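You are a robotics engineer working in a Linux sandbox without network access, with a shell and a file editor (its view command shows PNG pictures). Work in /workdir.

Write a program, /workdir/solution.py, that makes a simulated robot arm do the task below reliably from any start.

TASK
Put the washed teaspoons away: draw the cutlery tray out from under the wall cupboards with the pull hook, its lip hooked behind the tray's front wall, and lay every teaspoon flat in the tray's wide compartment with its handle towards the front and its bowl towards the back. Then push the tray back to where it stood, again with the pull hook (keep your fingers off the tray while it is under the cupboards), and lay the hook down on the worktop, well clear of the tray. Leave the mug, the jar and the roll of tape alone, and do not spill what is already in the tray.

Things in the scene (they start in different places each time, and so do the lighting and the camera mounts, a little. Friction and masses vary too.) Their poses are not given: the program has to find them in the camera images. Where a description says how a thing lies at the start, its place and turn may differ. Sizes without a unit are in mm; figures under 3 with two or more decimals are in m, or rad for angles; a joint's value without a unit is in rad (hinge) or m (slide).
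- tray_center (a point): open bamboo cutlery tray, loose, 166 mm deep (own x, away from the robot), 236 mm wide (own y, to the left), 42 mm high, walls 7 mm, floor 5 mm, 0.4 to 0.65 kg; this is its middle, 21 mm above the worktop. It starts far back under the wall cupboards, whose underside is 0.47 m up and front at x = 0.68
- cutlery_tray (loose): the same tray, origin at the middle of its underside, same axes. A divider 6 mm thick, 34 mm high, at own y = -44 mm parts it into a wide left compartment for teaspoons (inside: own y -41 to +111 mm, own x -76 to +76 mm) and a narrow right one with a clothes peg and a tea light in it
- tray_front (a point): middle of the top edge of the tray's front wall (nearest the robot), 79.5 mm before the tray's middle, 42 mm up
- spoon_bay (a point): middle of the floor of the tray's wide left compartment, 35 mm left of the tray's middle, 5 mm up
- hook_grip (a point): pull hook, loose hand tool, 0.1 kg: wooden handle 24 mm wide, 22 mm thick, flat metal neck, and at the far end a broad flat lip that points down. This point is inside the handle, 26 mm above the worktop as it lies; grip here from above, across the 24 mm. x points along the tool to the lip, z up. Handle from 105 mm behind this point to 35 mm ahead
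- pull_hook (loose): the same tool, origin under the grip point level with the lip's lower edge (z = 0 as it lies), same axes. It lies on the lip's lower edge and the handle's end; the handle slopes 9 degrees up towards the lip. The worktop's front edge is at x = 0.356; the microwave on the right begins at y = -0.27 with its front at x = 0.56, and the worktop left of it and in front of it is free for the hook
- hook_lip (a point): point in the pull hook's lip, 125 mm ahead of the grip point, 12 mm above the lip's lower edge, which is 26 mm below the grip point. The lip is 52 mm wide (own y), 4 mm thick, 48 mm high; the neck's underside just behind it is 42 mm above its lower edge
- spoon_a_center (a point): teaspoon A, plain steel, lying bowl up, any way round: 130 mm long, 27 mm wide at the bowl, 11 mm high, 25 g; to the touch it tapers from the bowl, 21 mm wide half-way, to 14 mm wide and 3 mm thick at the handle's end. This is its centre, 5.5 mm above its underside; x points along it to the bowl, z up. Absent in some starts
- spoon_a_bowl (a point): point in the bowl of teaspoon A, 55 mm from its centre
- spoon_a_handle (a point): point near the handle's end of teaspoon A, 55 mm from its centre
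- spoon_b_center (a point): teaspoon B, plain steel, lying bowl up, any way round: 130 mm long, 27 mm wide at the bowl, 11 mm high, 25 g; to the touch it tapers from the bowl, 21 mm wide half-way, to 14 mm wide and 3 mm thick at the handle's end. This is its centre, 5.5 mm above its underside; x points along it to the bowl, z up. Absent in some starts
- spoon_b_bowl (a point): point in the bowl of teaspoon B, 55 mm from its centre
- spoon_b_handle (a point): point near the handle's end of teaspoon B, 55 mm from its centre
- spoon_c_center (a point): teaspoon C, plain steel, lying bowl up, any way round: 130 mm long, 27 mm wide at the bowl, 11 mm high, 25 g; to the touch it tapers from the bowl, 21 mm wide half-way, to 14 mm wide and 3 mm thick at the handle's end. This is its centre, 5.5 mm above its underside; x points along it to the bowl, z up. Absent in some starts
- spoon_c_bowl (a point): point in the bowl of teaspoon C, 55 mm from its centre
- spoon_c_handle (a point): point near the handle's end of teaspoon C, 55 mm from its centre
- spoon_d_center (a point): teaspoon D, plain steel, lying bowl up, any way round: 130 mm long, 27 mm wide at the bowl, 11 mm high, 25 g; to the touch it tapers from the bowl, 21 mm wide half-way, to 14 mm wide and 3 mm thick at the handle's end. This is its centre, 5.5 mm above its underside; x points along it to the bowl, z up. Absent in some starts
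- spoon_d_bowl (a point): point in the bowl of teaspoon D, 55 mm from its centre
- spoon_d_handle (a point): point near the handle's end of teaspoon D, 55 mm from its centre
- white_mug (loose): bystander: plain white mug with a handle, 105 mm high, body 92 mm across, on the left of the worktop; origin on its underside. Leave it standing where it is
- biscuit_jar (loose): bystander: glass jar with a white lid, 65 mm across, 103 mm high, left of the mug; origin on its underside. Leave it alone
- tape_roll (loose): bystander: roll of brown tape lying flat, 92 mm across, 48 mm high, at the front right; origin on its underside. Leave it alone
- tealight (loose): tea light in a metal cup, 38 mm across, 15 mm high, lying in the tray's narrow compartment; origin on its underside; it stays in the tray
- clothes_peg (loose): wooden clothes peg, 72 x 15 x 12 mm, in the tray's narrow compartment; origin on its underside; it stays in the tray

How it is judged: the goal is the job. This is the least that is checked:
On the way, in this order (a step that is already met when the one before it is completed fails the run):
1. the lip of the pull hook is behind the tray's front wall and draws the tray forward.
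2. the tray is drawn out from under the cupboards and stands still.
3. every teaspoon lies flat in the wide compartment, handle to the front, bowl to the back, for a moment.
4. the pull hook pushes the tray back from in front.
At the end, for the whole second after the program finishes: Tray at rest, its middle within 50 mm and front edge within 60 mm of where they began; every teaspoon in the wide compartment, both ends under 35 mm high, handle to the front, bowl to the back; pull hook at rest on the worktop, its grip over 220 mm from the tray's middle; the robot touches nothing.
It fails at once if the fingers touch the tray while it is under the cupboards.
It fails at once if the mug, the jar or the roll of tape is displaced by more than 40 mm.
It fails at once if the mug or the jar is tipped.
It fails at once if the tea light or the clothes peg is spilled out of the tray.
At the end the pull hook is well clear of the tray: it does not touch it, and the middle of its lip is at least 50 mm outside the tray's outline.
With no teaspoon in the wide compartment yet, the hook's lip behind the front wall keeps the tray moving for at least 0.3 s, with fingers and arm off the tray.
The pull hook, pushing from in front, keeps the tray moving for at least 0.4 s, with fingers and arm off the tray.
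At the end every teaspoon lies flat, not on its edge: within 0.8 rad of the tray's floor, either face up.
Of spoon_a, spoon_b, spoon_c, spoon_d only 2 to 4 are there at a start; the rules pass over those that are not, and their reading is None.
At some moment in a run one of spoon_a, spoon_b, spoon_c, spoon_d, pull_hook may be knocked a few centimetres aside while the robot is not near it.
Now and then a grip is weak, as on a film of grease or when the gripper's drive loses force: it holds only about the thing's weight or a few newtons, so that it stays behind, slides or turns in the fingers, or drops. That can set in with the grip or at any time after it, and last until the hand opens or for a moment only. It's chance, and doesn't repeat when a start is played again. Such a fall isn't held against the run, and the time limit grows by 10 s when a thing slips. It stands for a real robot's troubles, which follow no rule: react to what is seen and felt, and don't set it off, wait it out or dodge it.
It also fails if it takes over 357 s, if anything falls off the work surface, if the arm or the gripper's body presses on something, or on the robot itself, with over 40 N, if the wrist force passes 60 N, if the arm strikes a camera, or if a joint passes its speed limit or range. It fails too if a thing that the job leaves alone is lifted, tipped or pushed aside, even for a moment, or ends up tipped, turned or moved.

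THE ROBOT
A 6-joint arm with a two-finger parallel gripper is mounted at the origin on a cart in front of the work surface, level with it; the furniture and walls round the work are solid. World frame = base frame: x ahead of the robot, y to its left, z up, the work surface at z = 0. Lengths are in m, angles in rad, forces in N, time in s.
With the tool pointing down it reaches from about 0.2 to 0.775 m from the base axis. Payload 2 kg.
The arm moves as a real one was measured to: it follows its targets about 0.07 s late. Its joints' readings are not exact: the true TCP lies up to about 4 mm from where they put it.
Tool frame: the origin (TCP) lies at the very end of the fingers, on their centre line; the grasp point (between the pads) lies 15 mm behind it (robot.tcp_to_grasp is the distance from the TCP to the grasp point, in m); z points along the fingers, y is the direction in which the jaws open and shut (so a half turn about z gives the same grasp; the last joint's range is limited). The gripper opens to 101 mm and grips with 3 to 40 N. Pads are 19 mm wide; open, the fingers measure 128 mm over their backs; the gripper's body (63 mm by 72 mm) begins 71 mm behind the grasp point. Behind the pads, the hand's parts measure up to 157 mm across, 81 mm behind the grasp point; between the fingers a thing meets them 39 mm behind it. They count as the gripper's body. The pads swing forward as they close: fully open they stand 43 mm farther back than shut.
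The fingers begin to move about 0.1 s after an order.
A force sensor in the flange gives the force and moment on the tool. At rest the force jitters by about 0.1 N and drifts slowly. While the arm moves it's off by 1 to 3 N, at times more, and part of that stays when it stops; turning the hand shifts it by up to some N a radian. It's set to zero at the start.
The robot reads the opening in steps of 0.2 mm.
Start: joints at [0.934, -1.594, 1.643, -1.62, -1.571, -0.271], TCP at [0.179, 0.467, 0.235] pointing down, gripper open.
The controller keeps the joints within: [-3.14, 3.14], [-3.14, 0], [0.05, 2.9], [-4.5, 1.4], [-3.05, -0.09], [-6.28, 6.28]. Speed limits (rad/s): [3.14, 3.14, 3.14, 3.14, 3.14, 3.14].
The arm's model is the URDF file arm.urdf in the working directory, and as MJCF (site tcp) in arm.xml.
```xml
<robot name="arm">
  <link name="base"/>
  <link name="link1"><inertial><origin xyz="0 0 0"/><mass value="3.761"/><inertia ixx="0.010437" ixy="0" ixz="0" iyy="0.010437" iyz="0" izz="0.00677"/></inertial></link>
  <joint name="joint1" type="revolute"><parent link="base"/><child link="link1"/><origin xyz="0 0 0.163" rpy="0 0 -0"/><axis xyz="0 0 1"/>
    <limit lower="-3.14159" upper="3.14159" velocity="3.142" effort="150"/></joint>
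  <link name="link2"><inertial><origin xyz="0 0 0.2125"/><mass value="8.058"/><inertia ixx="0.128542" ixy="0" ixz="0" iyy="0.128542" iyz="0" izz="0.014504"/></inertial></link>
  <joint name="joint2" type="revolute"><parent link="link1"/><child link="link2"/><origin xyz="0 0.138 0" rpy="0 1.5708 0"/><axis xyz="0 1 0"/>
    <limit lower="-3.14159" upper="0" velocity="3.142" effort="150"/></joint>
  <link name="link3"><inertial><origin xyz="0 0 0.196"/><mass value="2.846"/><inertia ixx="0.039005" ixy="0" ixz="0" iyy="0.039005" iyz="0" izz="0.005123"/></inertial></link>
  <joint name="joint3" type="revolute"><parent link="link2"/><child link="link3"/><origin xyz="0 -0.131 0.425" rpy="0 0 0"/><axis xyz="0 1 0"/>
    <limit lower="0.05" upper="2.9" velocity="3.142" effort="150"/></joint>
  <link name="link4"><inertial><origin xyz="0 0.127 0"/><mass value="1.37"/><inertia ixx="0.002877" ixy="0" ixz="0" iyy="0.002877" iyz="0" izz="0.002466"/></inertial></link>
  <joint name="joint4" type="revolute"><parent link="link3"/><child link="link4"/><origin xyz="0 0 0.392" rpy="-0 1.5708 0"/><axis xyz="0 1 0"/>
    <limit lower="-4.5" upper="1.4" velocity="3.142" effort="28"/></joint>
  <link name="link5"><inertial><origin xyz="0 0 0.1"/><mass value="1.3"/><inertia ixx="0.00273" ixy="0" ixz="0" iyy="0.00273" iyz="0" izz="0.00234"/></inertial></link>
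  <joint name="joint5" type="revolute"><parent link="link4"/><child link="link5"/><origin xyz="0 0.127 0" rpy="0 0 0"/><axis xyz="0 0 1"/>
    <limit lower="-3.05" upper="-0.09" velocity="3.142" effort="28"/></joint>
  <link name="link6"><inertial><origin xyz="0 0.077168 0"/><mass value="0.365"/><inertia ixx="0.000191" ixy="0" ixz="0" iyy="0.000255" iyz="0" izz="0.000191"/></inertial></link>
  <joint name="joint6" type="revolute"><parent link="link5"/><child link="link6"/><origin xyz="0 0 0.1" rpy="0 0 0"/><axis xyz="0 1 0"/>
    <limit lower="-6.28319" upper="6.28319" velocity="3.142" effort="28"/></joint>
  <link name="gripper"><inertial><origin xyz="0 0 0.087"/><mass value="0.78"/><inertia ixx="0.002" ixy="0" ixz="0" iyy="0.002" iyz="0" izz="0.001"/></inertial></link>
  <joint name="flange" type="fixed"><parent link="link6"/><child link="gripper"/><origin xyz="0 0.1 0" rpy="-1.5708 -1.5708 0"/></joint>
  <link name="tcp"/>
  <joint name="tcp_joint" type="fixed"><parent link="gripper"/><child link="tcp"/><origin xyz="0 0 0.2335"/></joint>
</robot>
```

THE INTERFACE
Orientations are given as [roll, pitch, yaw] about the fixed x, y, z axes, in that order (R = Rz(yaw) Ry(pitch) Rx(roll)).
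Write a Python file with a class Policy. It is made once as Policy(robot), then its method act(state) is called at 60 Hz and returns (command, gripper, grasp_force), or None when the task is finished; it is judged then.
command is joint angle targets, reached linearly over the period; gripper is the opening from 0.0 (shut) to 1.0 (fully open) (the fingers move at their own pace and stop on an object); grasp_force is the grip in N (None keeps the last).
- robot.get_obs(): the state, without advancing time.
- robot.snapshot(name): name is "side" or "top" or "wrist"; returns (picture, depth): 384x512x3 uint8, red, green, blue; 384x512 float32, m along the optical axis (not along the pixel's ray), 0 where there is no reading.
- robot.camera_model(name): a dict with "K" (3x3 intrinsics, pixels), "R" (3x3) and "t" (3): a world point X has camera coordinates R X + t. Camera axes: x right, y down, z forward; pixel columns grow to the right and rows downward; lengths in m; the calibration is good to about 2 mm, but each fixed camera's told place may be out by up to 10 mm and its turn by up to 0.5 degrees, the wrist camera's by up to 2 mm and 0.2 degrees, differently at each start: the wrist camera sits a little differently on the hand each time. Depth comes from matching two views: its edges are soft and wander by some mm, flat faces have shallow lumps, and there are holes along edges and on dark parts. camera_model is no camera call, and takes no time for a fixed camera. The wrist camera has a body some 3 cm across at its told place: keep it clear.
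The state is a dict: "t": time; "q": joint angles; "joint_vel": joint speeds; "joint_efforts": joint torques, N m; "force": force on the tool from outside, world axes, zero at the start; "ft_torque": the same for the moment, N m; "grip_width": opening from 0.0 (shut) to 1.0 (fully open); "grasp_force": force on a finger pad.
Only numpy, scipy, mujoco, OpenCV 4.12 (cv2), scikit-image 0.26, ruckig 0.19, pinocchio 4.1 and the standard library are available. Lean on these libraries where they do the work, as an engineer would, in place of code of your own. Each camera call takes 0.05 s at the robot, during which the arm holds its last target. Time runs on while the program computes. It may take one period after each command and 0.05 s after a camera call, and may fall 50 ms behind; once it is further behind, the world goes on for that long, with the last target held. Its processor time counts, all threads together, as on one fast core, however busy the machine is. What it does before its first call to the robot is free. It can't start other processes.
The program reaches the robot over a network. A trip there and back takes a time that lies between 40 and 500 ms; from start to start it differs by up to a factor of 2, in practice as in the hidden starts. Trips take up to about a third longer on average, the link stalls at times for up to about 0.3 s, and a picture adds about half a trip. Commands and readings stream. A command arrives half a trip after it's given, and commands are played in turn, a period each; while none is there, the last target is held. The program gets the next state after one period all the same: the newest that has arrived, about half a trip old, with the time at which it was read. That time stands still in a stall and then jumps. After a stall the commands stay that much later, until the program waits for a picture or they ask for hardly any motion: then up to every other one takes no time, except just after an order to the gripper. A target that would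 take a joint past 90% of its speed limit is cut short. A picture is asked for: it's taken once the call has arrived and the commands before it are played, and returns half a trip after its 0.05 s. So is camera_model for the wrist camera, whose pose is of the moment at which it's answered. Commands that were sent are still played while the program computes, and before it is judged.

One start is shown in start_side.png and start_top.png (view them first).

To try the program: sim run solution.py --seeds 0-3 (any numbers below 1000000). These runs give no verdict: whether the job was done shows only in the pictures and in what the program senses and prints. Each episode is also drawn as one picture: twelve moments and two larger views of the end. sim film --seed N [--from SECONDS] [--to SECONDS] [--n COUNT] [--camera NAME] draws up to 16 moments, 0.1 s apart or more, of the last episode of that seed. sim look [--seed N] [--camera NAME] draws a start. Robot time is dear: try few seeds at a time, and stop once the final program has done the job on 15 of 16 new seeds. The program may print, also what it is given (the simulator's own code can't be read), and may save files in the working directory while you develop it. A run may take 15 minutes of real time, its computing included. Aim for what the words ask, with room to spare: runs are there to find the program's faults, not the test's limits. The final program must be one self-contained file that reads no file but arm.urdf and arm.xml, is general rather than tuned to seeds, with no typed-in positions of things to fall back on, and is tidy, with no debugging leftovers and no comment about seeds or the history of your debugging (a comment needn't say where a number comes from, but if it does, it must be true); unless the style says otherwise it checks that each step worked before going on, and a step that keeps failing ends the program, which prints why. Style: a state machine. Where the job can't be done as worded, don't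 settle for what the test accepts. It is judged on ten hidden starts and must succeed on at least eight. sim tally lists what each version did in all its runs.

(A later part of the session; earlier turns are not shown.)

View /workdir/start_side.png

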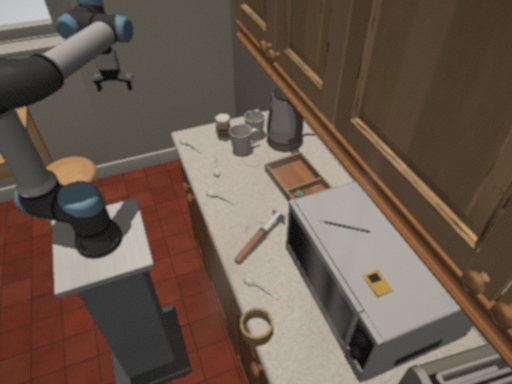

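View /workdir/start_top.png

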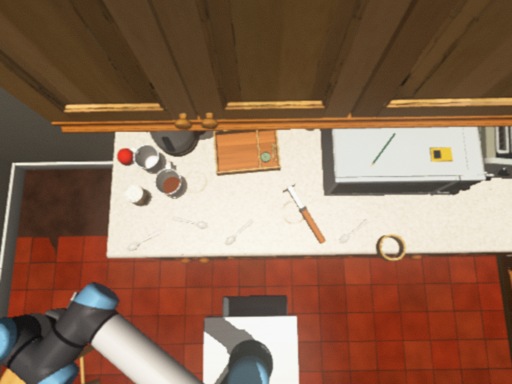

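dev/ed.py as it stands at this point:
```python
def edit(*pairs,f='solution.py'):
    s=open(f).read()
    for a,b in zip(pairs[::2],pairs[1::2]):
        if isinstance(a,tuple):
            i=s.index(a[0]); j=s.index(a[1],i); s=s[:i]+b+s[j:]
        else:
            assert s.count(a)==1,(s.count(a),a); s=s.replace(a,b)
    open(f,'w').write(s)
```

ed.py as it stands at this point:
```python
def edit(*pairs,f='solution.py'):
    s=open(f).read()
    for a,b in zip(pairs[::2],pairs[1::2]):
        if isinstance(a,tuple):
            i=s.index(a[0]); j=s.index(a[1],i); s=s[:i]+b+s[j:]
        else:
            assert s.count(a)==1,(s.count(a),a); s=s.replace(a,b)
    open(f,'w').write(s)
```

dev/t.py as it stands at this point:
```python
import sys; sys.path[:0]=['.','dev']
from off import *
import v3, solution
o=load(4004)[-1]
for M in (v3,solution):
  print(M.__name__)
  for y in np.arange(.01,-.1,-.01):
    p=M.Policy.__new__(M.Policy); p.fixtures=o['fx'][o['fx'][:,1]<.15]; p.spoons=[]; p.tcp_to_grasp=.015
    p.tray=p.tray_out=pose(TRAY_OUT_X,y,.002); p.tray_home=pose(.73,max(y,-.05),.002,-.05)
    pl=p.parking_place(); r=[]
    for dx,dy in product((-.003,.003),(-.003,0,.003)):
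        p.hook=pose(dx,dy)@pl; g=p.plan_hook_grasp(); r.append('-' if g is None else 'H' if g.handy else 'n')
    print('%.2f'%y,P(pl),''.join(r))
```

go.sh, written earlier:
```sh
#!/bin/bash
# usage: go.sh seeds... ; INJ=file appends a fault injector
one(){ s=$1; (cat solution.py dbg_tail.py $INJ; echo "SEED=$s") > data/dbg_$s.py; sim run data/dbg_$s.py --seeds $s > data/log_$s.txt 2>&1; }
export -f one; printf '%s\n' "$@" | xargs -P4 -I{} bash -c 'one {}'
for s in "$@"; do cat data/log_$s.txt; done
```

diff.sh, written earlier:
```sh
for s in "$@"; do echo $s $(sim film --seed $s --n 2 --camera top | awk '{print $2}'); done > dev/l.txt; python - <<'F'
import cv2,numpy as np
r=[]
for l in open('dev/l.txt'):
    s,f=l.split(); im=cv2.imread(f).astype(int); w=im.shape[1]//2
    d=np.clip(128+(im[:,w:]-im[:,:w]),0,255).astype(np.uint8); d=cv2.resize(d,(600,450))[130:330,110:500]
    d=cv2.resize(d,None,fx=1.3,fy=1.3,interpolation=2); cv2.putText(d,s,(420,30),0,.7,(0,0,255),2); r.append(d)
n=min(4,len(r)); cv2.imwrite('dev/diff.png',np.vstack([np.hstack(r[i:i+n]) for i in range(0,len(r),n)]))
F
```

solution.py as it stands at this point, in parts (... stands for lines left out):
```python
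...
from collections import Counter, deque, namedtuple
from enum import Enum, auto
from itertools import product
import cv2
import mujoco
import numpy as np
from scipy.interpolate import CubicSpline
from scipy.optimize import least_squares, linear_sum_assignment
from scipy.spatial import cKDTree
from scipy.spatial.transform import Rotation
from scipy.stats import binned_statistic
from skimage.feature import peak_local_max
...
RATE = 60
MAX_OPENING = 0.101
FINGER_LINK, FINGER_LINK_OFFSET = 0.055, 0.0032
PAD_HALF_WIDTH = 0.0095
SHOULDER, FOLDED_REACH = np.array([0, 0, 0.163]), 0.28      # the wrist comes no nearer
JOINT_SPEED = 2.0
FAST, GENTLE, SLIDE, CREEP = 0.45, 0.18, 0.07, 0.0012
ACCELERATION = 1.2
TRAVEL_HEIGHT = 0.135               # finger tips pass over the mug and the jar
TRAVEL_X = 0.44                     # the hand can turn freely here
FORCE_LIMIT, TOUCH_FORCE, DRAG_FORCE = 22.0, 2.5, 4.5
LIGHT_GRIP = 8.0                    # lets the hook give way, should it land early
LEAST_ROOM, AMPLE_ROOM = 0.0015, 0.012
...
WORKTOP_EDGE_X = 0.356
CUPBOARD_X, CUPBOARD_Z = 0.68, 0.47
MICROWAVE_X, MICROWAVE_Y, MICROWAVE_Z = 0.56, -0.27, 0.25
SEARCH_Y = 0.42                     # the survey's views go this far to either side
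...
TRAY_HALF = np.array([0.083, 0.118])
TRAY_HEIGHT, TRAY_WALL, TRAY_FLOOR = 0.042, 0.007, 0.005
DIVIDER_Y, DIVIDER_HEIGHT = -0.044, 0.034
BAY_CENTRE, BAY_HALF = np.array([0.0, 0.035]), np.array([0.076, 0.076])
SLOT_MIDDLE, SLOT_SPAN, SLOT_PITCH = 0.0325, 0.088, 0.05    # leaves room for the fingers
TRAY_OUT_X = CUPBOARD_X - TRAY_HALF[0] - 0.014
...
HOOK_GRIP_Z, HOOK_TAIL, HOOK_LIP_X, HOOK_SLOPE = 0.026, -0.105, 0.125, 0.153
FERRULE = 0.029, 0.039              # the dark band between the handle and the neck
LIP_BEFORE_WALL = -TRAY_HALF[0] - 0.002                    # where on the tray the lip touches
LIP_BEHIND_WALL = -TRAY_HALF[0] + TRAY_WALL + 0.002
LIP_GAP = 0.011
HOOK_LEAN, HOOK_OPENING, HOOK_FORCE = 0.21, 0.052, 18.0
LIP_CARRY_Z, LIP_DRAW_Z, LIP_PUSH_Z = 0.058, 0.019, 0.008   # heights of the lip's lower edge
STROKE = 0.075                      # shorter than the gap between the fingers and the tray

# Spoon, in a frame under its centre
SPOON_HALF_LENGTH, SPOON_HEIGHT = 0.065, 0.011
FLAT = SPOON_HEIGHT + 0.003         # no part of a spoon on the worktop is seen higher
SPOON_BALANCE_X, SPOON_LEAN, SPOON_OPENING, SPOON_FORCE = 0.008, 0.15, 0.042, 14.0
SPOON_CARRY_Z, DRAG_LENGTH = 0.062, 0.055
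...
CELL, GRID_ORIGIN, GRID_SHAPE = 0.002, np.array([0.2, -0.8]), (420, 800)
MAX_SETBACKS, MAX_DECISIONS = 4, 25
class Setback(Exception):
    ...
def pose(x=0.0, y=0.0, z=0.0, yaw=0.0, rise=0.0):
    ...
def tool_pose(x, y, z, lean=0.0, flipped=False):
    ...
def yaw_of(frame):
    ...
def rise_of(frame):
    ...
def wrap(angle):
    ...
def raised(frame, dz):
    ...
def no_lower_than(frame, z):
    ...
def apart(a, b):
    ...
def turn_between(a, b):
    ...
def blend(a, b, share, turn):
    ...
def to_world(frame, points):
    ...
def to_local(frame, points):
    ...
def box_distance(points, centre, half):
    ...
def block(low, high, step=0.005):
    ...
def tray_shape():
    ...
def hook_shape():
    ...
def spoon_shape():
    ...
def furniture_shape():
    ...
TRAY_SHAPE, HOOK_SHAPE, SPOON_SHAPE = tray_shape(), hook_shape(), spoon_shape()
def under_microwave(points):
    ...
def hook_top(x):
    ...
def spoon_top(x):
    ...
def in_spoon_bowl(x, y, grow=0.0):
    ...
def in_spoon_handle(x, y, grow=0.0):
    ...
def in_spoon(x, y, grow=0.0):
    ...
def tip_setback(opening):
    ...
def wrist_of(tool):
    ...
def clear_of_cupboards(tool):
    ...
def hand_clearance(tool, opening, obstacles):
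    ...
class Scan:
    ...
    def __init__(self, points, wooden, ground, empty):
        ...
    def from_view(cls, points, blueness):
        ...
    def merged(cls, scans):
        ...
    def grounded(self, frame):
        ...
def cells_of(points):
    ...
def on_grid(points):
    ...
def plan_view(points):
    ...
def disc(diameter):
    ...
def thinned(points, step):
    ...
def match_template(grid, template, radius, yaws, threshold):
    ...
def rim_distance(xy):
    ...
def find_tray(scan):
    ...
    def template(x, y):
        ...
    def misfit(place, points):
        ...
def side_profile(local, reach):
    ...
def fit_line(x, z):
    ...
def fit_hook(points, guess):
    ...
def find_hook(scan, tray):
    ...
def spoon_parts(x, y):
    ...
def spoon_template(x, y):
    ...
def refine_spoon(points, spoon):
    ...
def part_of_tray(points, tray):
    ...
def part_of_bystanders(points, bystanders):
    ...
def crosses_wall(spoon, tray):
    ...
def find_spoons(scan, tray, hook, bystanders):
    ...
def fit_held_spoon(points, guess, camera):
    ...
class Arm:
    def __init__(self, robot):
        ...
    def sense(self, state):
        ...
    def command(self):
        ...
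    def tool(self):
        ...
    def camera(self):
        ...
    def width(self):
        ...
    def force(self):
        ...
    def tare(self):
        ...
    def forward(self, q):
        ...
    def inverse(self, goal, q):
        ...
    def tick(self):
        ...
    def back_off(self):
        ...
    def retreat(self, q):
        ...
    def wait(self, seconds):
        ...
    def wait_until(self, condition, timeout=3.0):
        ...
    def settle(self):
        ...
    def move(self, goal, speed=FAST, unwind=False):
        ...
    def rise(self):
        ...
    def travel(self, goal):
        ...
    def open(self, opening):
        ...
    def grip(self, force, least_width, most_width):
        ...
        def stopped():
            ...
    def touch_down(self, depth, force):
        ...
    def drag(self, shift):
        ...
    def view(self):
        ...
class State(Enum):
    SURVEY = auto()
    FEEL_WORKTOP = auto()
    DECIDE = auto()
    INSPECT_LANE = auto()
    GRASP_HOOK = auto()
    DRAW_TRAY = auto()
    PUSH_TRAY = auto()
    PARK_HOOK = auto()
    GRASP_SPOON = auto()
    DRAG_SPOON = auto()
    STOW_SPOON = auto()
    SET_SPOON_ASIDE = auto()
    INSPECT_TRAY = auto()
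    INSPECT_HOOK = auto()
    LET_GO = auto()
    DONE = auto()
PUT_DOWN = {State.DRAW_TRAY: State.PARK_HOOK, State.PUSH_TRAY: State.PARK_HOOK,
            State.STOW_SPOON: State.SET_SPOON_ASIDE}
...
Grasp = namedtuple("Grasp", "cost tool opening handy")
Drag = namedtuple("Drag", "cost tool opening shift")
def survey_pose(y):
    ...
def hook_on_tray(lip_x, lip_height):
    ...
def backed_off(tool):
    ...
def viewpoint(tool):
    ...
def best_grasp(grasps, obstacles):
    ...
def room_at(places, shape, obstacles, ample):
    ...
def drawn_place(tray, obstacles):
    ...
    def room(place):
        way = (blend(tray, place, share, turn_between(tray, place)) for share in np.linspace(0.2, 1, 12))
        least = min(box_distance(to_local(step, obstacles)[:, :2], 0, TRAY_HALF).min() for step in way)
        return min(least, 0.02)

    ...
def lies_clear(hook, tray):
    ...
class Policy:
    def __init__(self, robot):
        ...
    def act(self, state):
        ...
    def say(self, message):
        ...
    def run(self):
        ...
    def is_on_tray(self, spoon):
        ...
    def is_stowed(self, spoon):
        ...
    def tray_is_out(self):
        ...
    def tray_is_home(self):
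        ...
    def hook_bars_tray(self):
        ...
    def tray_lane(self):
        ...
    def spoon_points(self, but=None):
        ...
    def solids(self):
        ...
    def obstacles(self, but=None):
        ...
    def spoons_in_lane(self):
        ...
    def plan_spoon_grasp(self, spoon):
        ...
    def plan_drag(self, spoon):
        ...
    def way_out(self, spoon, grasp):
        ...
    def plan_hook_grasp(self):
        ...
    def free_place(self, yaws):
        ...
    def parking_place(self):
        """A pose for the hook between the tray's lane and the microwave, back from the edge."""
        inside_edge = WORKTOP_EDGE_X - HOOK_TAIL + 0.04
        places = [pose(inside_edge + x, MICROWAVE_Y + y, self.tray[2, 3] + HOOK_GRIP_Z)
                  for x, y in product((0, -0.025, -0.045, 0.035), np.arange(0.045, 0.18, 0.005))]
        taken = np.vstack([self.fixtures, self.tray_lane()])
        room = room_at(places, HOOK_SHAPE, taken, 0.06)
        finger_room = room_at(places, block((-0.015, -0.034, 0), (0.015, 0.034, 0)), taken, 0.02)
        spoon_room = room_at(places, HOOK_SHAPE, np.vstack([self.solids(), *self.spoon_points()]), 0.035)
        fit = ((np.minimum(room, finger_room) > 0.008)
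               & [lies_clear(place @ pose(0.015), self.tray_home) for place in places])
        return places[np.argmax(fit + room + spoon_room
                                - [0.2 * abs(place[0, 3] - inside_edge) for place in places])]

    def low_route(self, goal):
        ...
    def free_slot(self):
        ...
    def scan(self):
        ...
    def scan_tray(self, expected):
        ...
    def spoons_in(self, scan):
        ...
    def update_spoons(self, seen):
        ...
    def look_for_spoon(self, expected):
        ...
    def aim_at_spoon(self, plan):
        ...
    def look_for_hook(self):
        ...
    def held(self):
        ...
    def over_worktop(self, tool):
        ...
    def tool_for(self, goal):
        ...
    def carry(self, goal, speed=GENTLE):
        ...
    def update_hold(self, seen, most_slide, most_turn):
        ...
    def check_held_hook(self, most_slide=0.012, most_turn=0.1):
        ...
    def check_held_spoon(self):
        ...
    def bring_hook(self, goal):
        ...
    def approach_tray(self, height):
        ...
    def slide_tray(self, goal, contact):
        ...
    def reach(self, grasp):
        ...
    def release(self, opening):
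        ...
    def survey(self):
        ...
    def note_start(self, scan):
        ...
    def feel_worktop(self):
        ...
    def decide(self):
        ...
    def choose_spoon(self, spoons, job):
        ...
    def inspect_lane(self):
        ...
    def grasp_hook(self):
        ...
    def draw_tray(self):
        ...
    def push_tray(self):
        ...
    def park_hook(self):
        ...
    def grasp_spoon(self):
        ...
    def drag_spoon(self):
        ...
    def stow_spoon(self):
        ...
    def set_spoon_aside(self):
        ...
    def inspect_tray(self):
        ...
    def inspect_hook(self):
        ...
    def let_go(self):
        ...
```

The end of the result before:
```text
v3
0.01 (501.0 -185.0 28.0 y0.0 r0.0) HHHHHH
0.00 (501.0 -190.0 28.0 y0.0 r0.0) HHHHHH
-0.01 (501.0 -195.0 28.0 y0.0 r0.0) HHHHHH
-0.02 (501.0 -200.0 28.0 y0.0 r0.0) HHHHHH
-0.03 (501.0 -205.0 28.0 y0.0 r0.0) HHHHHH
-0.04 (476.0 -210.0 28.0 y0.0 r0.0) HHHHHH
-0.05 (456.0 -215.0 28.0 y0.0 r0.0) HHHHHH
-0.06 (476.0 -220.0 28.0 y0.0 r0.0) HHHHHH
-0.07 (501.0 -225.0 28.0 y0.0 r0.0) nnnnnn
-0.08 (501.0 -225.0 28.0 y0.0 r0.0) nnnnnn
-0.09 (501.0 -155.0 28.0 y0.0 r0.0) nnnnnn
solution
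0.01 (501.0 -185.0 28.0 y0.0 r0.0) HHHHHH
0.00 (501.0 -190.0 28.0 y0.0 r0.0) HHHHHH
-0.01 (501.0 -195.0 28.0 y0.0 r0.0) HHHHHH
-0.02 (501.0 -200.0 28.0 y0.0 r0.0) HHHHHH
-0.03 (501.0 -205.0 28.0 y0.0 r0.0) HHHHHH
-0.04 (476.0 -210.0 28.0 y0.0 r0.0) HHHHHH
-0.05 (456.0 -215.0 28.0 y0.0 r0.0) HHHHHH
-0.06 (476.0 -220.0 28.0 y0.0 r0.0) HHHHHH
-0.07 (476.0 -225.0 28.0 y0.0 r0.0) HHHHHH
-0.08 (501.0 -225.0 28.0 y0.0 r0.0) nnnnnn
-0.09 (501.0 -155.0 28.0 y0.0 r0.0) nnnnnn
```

```bash
cd /workdir && ./go.sh 5005
```

```text
seed 5005: ran (169.94 s, 5.15 s of it while the program computed)
  peaks (forces smoothed over 0.04 s; joint_speed as a share of its limit): {'wrist_N': 7.58, 'joint_speed': 0.62}
  printed:
     19.0 s  SURVEY F6 tray (737.0 -29.6 3.4 y0.6 r0.0) hook (479.8 -150.7 29.3 y6.7 r-0.2) spoons (485.2 -353.5 2.3 y-25.1 r0.0) (450.6 61.8 2.2 y-62.0 r0.0) (524.8 342.6 3.1 y-31.4 r0.0) 
     33.1 s  FEEL_WORKTOP F8 1.0 
     36.0 s  INSPECT_LANE F3  
     40.0 s  GRASP_HOOK F3 w=23.7 f=16.5 (4.2 0.0 -19.6 y0.0 r12.0) 
     52.8 s  DRAW_TRAY F4  [1.0 0.3 r0.2] [-0.5 -0.1 r0.0] [-0.5 -0.1 r0.0] [2.5 0.4 r-0.1] [-0.5 -0.1 r0.1] [-0.5 -0.0 r0.0] [-0.5 -0.1 r0.0]
     59.6 s  PARK_HOOK F3 (476.3 -225.7 28.9 y0.2 r-0.2) [-0.5 -0.1 r-0.1]
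     61.9 s  INSPECT_TRAY F3 tray (584.2 -60.5 1.9 y0.2 r0.0) in:  n=3 
     68.0 s  GRASP_SPOON F6 w=21.7 f=12.9 (8.0 0.0 0.9 y0.0 r8.6) 
     75.2 s  STOW_SPOON F4  [-1.2 -0.3 r0.9] [0.1 -0.1 r0.0]
     78.0 s  INSPECT_TRAY F4 tray (583.8 -60.4 1.8 y0.3 r0.0) in: (1.4 -11.7 4.9 y-0.6 r-0.2) n=3 
     85.9 s  GRASP_SPOON F4 w=21.5 f=13.0 (8.0 0.0 0.9 y-180.0 r-8.6) 
     99.0 s  STOW_SPOON F4  [-2.5 0.1 r0.8] [-0.3 -0.1 r0.1]
    106.8 s  INSPECT_TRAY F5 tray (583.9 -60.5 1.8 y0.2 r0.0) in: (1.2 -11.5 4.8 y-0.6 r-0.1) (4.4 76.5 5.1 y1.6 r-0.2) n=3 
    113.0 s  GRASP_SPOON F3 w=21.7 f=13.0 (8.0 0.0 0.9 y0.0 r8.6) 
    120.7 s  STOW_SPOON F3  [-1.6 -0.4 r0.7] [0.5 0.1 r0.2]
    123.5 s  INSPECT_TRAY F2 tray (583.9 -60.4 1.8 y0.1 r0.0) in: (1.2 -11.8 4.9 y-0.6 r-0.1) (1.4 32.6 5.1 y-0.6 r-0.2) (3.6 76.4 5.2 y1.5 r0.1) n=3 
    139.4 s  SURVEY F3 tray (583.6 -60.6 1.7 y0.2 r0.0) hook (476.7 -224.6 28.4 y0.7 r-0.2) spoons (584.5 -72.0 6.4 y-0.2 r0.0) (584.4 -27.9 6.7 y0.2 r-0.1) (586.8 15.6 6.9 y2.5 r-0.1) 
    144.5 s  GRASP_HOOK F3 w=23.7 f=16.6 (4.2 0.0 -19.6 y0.0 r12.0) 
    155.8 s  PUSH_TRAY F3  [2.5 0.2 r0.2] [-0.5 -0.0 r0.0] [-0.5 -0.1 r0.0] [-0.5 -0.1 r-0.0] [-0.5 -0.1 r-0.0]
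    162.2 s  PARK_HOOK F4 (474.7 -225.7 28.6 y0.0 r-0.3) [1.0 0.1 r-0.0]
    165.5 s  INSPECT_TRAY F3 tray (737.7 -30.2 2.5 y0.8 r0.0) in: (2.8 -11.4 4.8 y-1.0 r-0.2) (2.4 32.9 5.2 y-0.7 r-0.1) (5.4 76.6 5.5 y1.4 r0.1) n=3 
    168.4 s  finished: 3 of 3 spoons seen in the tray, which is 1 mm from where it stood
    168.4 s  INSPECT_HOOK F3  
seed 5005 drawn, picture: /workdir/pics/film_119_5005.png
1 run
```

```bash
cd /workdir && python - <<'E'
from ed import edit
edit('''        return min(least, 0.02)
''','''        return min(least, place[1, 3] - TRAY_HALF[1] - HOOK_BERTH - MICROWAVE_Y, 0.02)
''',
'''STROKE = 0.075 ''','''HOOK_BERTH = 0.083                  # width kept free for it between the tray and the microwave
STROKE = 0.075 ''',
'''        fit = ((np.minimum(room, finger_room) > 0.008)
               & [lies_clear(place @ pose(0.015), self.tray_home) for place in places])
''','''        fit = (2 * (np.minimum(room, finger_room) > 0.008)
               + [lies_clear(place @ pose(0.015), self.tray_home) for place in places])
''')
E
python -m pyflakes solution.py; python dev/t.py | tail -11; md5sum solution.py
for a in 6000 6002 6004 6006; do sim run solution.py --seeds $a-$((a+1)) > dev/final/$a.log 2>&1 & done; wait
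grep -hv -e drawn -e ' run$' -e printed dev/final/600[0246].log
```

```text
0.01 (501.0 -185.0 28.0 y0.0 r0.0) HHHHHH
0.00 (501.0 -190.0 28.0 y0.0 r0.0) HHHHHH
-0.01 (501.0 -195.0 28.0 y0.0 r0.0) HHHHHH
-0.02 (501.0 -200.0 28.0 y0.0 r0.0) HHHHHH
-0.03 (501.0 -205.0 28.0 y0.0 r0.0) HHHHHH
-0.04 (476.0 -210.0 28.0 y0.0 r0.0) HHHHHH
-0.05 (456.0 -215.0 28.0 y0.0 r0.0) HHHHHH
-0.06 (476.0 -220.0 28.0 y0.0 r0.0) HHHHHH
-0.07 (476.0 -225.0 28.0 y0.0 r0.0) HHHHHH
-0.08 (501.0 -225.0 28.0 y0.0 r0.0) nnnnnn
-0.09 (501.0 -225.0 28.0 y0.0 r0.0) nnnnnn
1b5e31f7d1f15be00e1cf828da0acb41  solution.py
seed 6000: ran (170.59 s, 5.3 s of it while the program computed)
  peaks (forces smoothed over 0.04 s; joint_speed as a share of its limit): {'wrist_N': 6.95, 'joint_speed': 0.63}
    169.1 s  finished: 4 of 4 spoons seen in the tray, which is 1 mm from where it stood
seed 6001: ran (196.02 s, 6.3 s of it while the program computed)
  peaks (forces smoothed over 0.04 s; joint_speed as a share of its limit): {'wrist_N': 7.06, 'joint_speed': 0.62}
    194.5 s  finished: 4 of 4 spoons seen in the tray, which is 0 mm from where it stood
seed 6002: ran (142.92 s, 4.53 s of it while the program computed)
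  peaks (forces smoothed over 0.04 s; joint_speed as a share of its limit): {'wrist_N': 7.46, 'joint_speed': 0.6}
    141.5 s  finished: 2 of 2 spoons seen in the tray, which is 1 mm from where it stood
seed 6003: ran (152.8 s, 4.97 s of it while the program computed)
  peaks (forces smoothed over 0.04 s; joint_speed as a share of its limit): {'wrist_N': 5.85, 'joint_speed': 0.61}
    151.4 s  finished: 3 of 3 spoons seen in the tray, which is 1 mm from where it stood
seed 6004: ran (193.28 s, 6.28 s of it while the program computed)
  peaks (forces smoothed over 0.04 s; joint_speed as a share of its limit): {'wrist_N': 7.21, 'joint_speed': 0.6}
    106.9 s  STOW_SPOON failed: it slipped out of the fingers
    191.8 s  finished: 3 of 3 spoons seen in the tray, which is 0 mm from where it stood
seed 6005: ran (174.17 s, 5.88 s of it while the program computed)
  peaks (forces smoothed over 0.04 s; joint_speed as a share of its limit): {'wrist_N': 5.54, 'joint_speed': 0.63}
     38.5 s  DRAW_TRAY failed: it slid 19 mm and turned -0 degrees in the fingers
     38.9 s  PARK_HOOK failed: it slipped out of the fingers
    172.8 s  finished: 3 of 3 spoons seen in the tray, which is 1 mm from where it stood
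seed 6006: ran (213.04 s, 6.67 s of it while the program computed)
  peaks (forces smoothed over 0.04 s; joint_speed as a share of its limit): {'wrist_N': 8.44, 'joint_speed': 0.63}
    163.2 s  PUSH_TRAY failed: it slid 8 mm and turned 0 degrees in the fingers
    164.3 s  PARK_HOOK failed: it slid 18 mm and turned 0 degrees in the fingers
    211.6 s  finished: 4 of 4 spoons seen in the tray, which is 1 mm from where it stood
seed 6007: ran (224.67 s, 7.42 s of it while the program computed)
  peaks (forces smoothed over 0.04 s; joint_speed as a share of its limit): {'wrist_N': 5.41, 'joint_speed': 0.63}
    223.3 s  finished: 4 of 4 spoons seen in the tray, which is 1 mm from where it stood
```

```bash
cd /workdir; for a in 6008 6010 6012 6014; do sim run solution.py --seeds $a-$((a+1)) > dev/final/$a.log 2>&1 & done; wait
grep -hv -e drawn -e ' run$' -e printed dev/final/60{08,10,12,14}.log; bash dev/diff.sh $(seq 6000 6015); sim tally | tail -2
```

View /workdir/dev/diff.png

```text
seed 6008: ran (281.75 s, 11.74 s of it while the program computed)
  peaks (forces smoothed over 0.04 s; joint_speed as a share of its limit): {'wrist_N': 6.75, 'joint_speed': 0.61}
     38.9 s  GRASP_SPOON failed: the wrist would come too near the cupboards
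     68.2 s  GRASP_SPOON failed: the wrist would come too near the cupboards
    280.3 s  finished: 4 of 4 spoons seen in the tray, which is 1 mm from where it stood
seed 6009: ran (176.38 s, 6.42 s of it while the program computed)
  peaks (forces smoothed over 0.04 s; joint_speed as a share of its limit): {'wrist_N': 6.87, 'joint_speed': 0.62}
    174.9 s  finished: 4 of 4 spoons seen in the tray, which is 1 mm from where it stood
seed 6010: ran (180.0 s, 6.22 s of it while the program computed)
  peaks (forces smoothed over 0.04 s; joint_speed as a share of its limit): {'wrist_N': 6.09, 'joint_speed': 0.62}
    178.6 s  finished: 4 of 4 spoons seen in the tray, which is 1 mm from where it stood
seed 6011: ran (183.07 s, 5.57 s of it while the program computed)
  peaks (forces smoothed over 0.04 s; joint_speed as a share of its limit): {'wrist_N': 6.39, 'joint_speed': 0.62}
     18.1 s  SURVEY failed: the hook is not to be seen lying upright
    181.7 s  finished: 3 of 3 spoons seen in the tray, which is 1 mm from where it stood
seed 6012: ran (161.86 s, 5.13 s of it while the program computed)
  peaks (forces smoothed over 0.04 s; joint_speed as a share of its limit): {'wrist_N': 7.33, 'joint_speed': 0.61}
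    160.4 s  finished: 2 of 2 spoons seen in the tray, which is 0 mm from where it stood
seed 6013: ran (245.29 s, 7.54 s of it while the program computed)
  peaks (forces smoothed over 0.04 s; joint_speed as a share of its limit): {'wrist_N': 9.21, 'joint_speed': 0.63}
    195.7 s  PUSH_TRAY failed: it slid 8 mm and turned 0 degrees in the fingers
    196.7 s  PARK_HOOK failed: it slid 18 mm and turned 0 degrees in the fingers
    243.8 s  finished: 4 of 4 spoons seen in the tray, which is 1 mm from where it stood
seed 6014: ran (111.28 s, 1.83 s of it while the program computed)
  peaks (forces smoothed over 0.04 s; joint_speed as a share of its limit): {'wrist_N': 3.71, 'joint_speed': 0.5}
     18.2 s  SURVEY failed: something that is to be left alone stands in the tray's way
     41.2 s  SURVEY failed: something that is to be left alone stands in the tray's way
     64.1 s  SURVEY failed: something that is to be left alone stands in the tray's way
     86.8 s  SURVEY failed: something that is to be left alone stands in the tray's way
    109.6 s  SURVEY failed: something that is to be left alone stands in the tray's way
    109.6 s  giving up, as SURVEY keeps failing
seed 6015: ran (177.49 s, 5.6 s of it while the program computed)
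  peaks (forces smoothed over 0.04 s; joint_speed as a share of its limit): {'wrist_N': 8.22, 'joint_speed': 0.63}
    176.0 s  finished: 4 of 4 spoons seen in the tray, which is 1 mm from where it stood
version 61, data/dbg_5005.py: 1 runs, on seeds 5005; peak wrist force 8 N, highest fall 0 mm, largest shift of a thing to be left alone 1 mm
version 62, solution.py as it stands: 16 runs, on seeds 6000-6015; peak wrist force 9 N, highest fall 38 mm, largest shift of a thing to be left alone 2 mm
```

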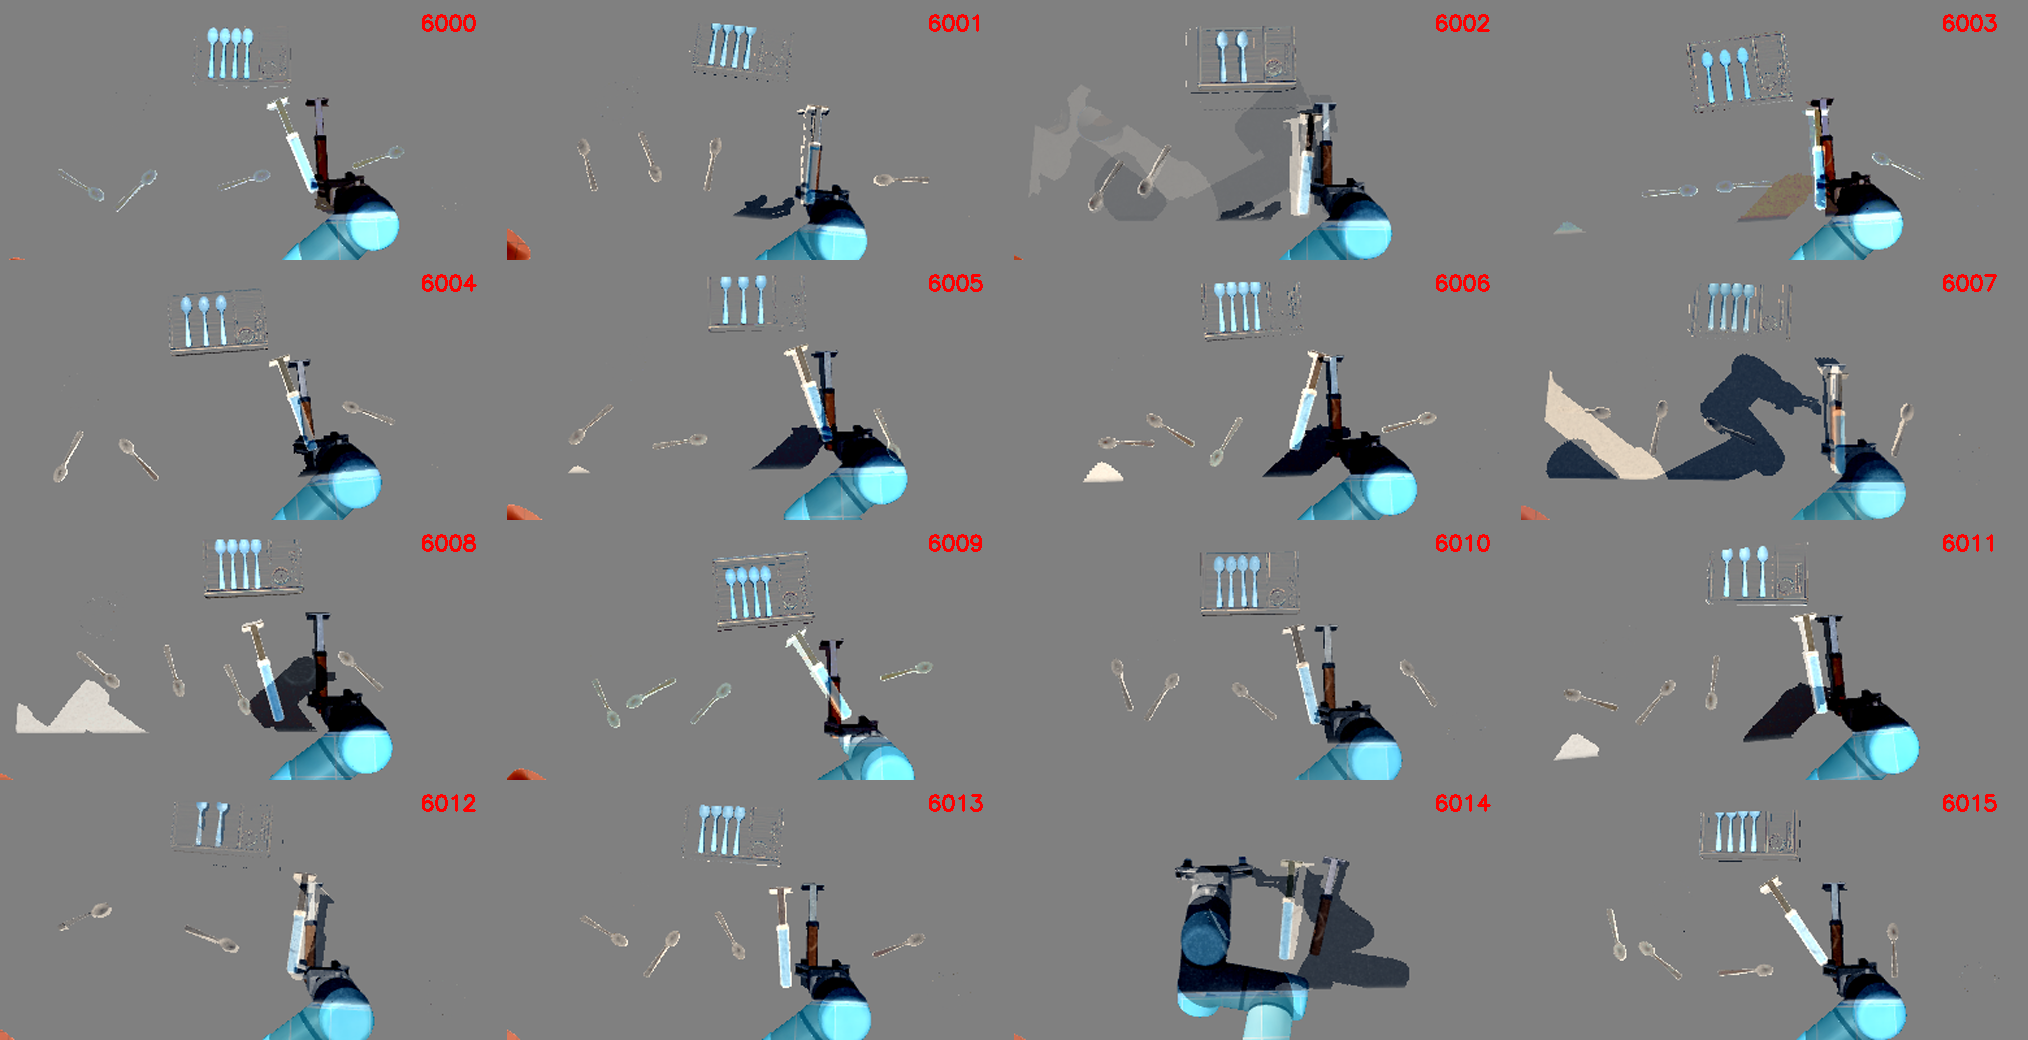

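```bash
cd /workdir; f=$(sim film --seed 6014 --n 4 --from 13 --to 18 --camera wrist | awk '{print $2}'); cp $f dev/m.png; f=$(sim film --seed 6008 --n 16 --from 0 --to 225 --camera top | awk '{print $2}'); python - $f <<'E'
import cv2,sys,numpy as np
im=cv2.imread(sys.argv[1]); h,w=im.shape[0]//4,im.shape[1]//4
T=[im[i*h:(i+1)*h,j*w:(j+1)*w] for i in range(4) for j in range(4)]
R=[]
for k,t in enumerate(T):
    c=cv2.resize(t[65:165,55:185],None,fx=3.5,fy=3.5,interpolation=2); cv2.putText(c,str(15*k),(5,25),0,.8,(0,255,0),2); R.append(c)
cv2.imwrite('dev/m2.png',np.vstack([np.hstack(R[i:i+4]) for i in range(0,16,4)]))
E
```

View /workdir/dev/m.png

View /workdir/dev/m2.png

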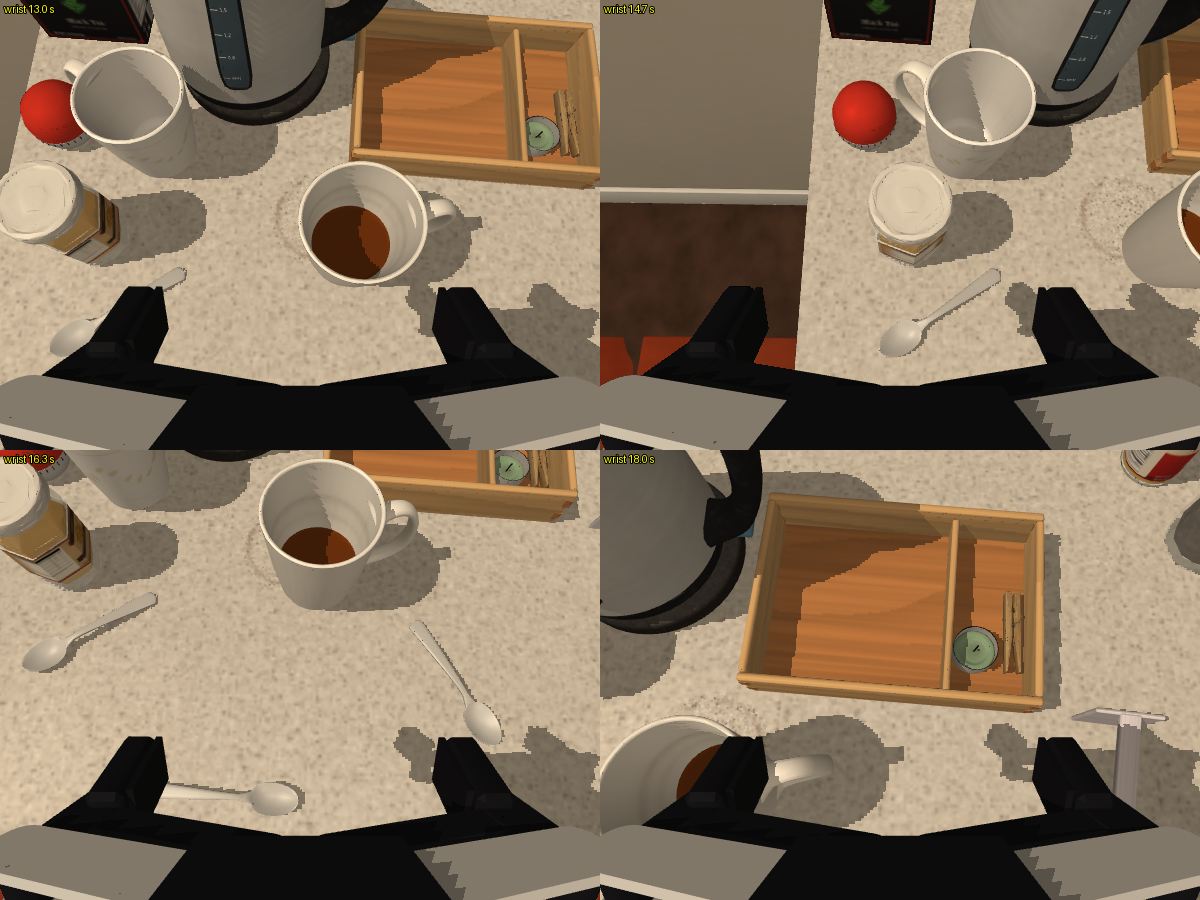

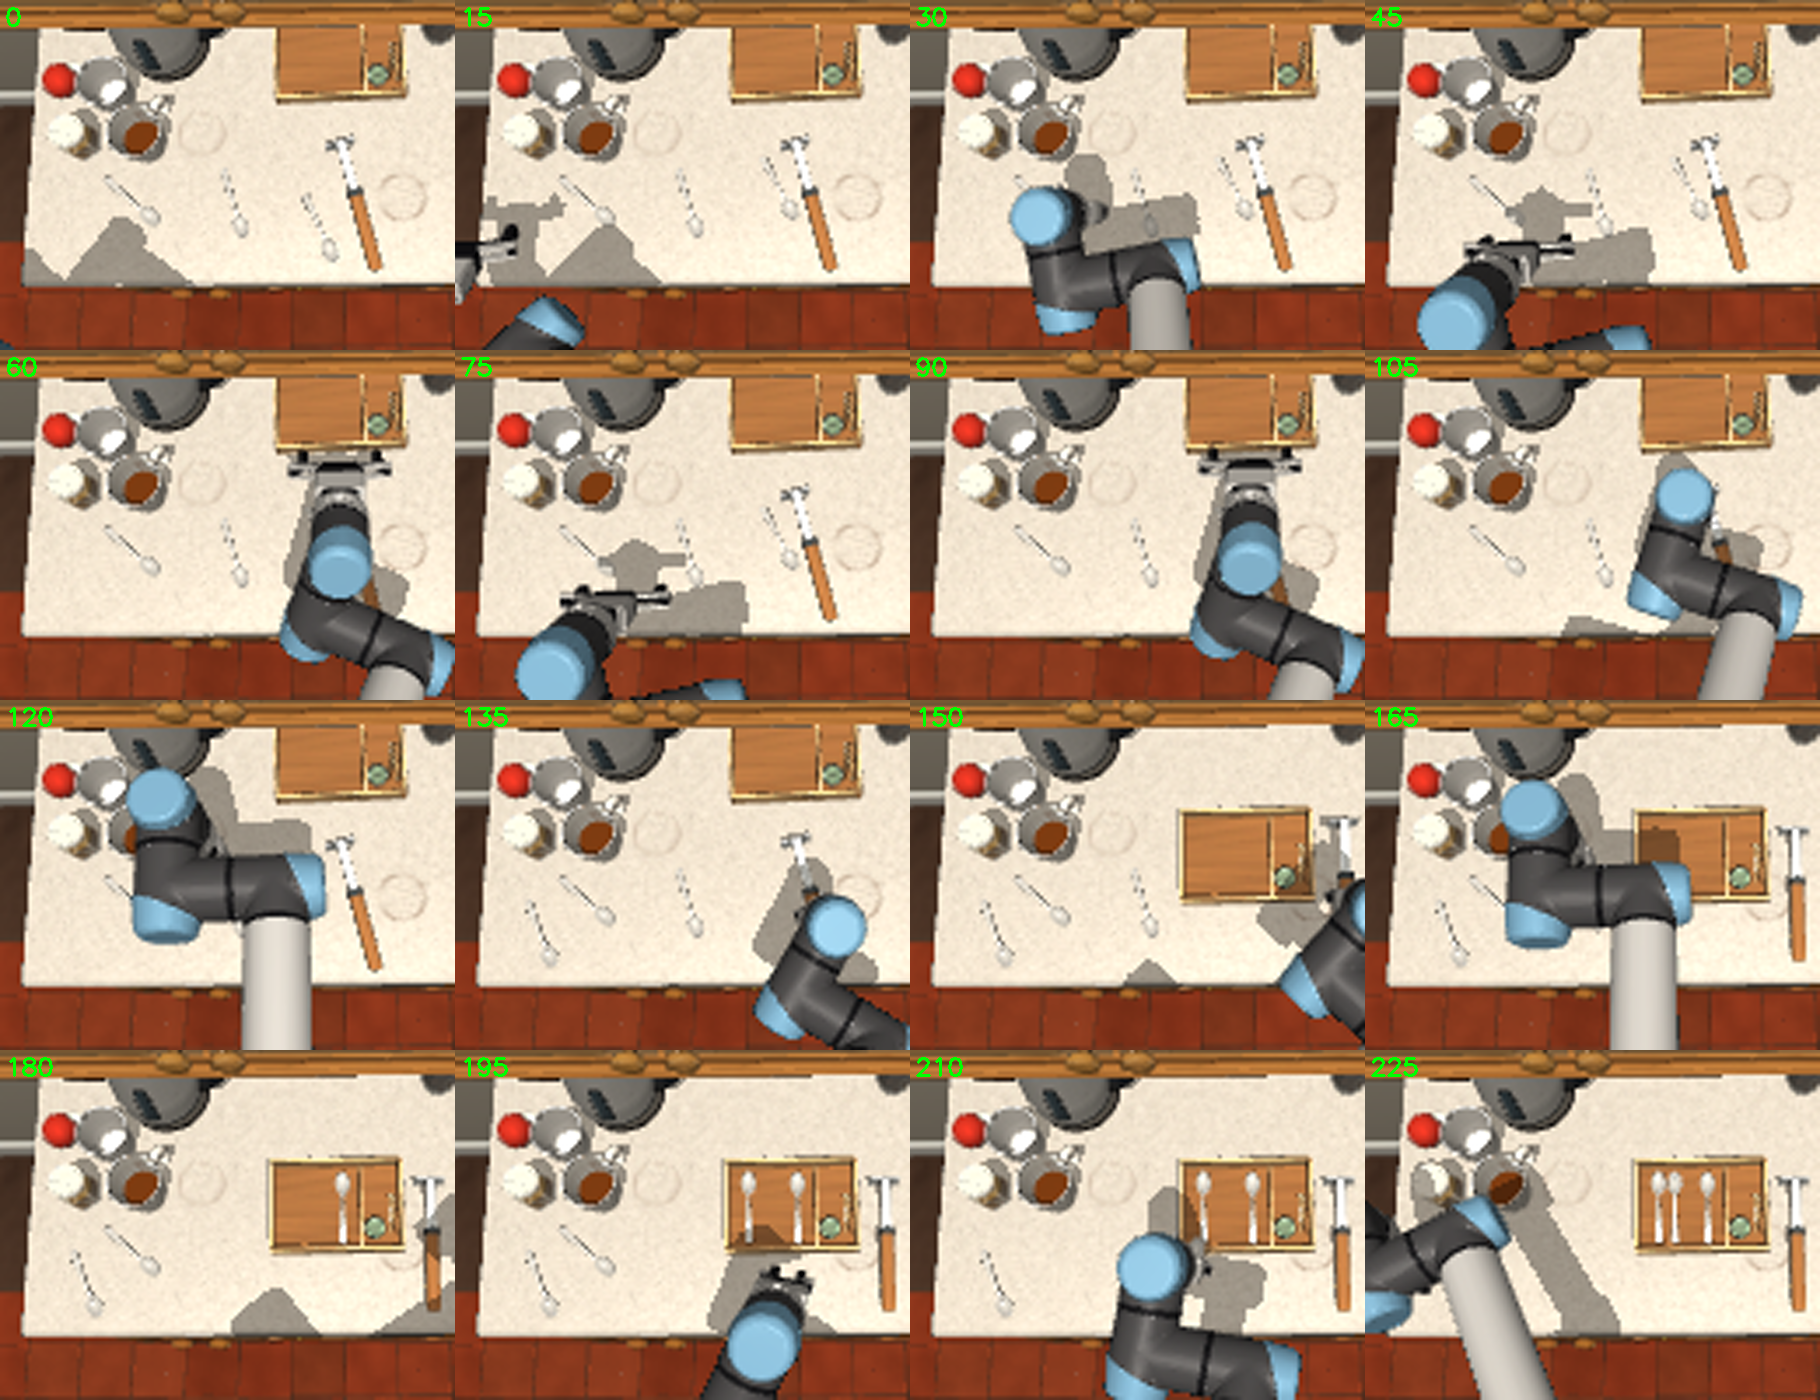

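```bash
cd /workdir; mv -f go.sh dbg_tail.py off.py ed.py inj.py dev/; rm -rf m.png data __pycache__ dev/__pycache__; md5sum solution.py; python -m pyflakes solution.py; grep -niE 'seed|debug|pickle|from_xml' solution.py; ls; sim tally | tail -1
```

```text
1b5e31f7d1f15be00e1cf828da0acb41  solution.py
554:        self.model = mujoco.MjModel.from_xml_path("arm.xml")
arm.urdf
arm.xml
dev
pics
solution.py
start_side.png
start_top.png
version 62, solution.py as it stands: 16 runs, on seeds 6000-6015; peak wrist force 9 N, highest fall 38 mm, largest shift of a thing to be left alone 2 mm
```

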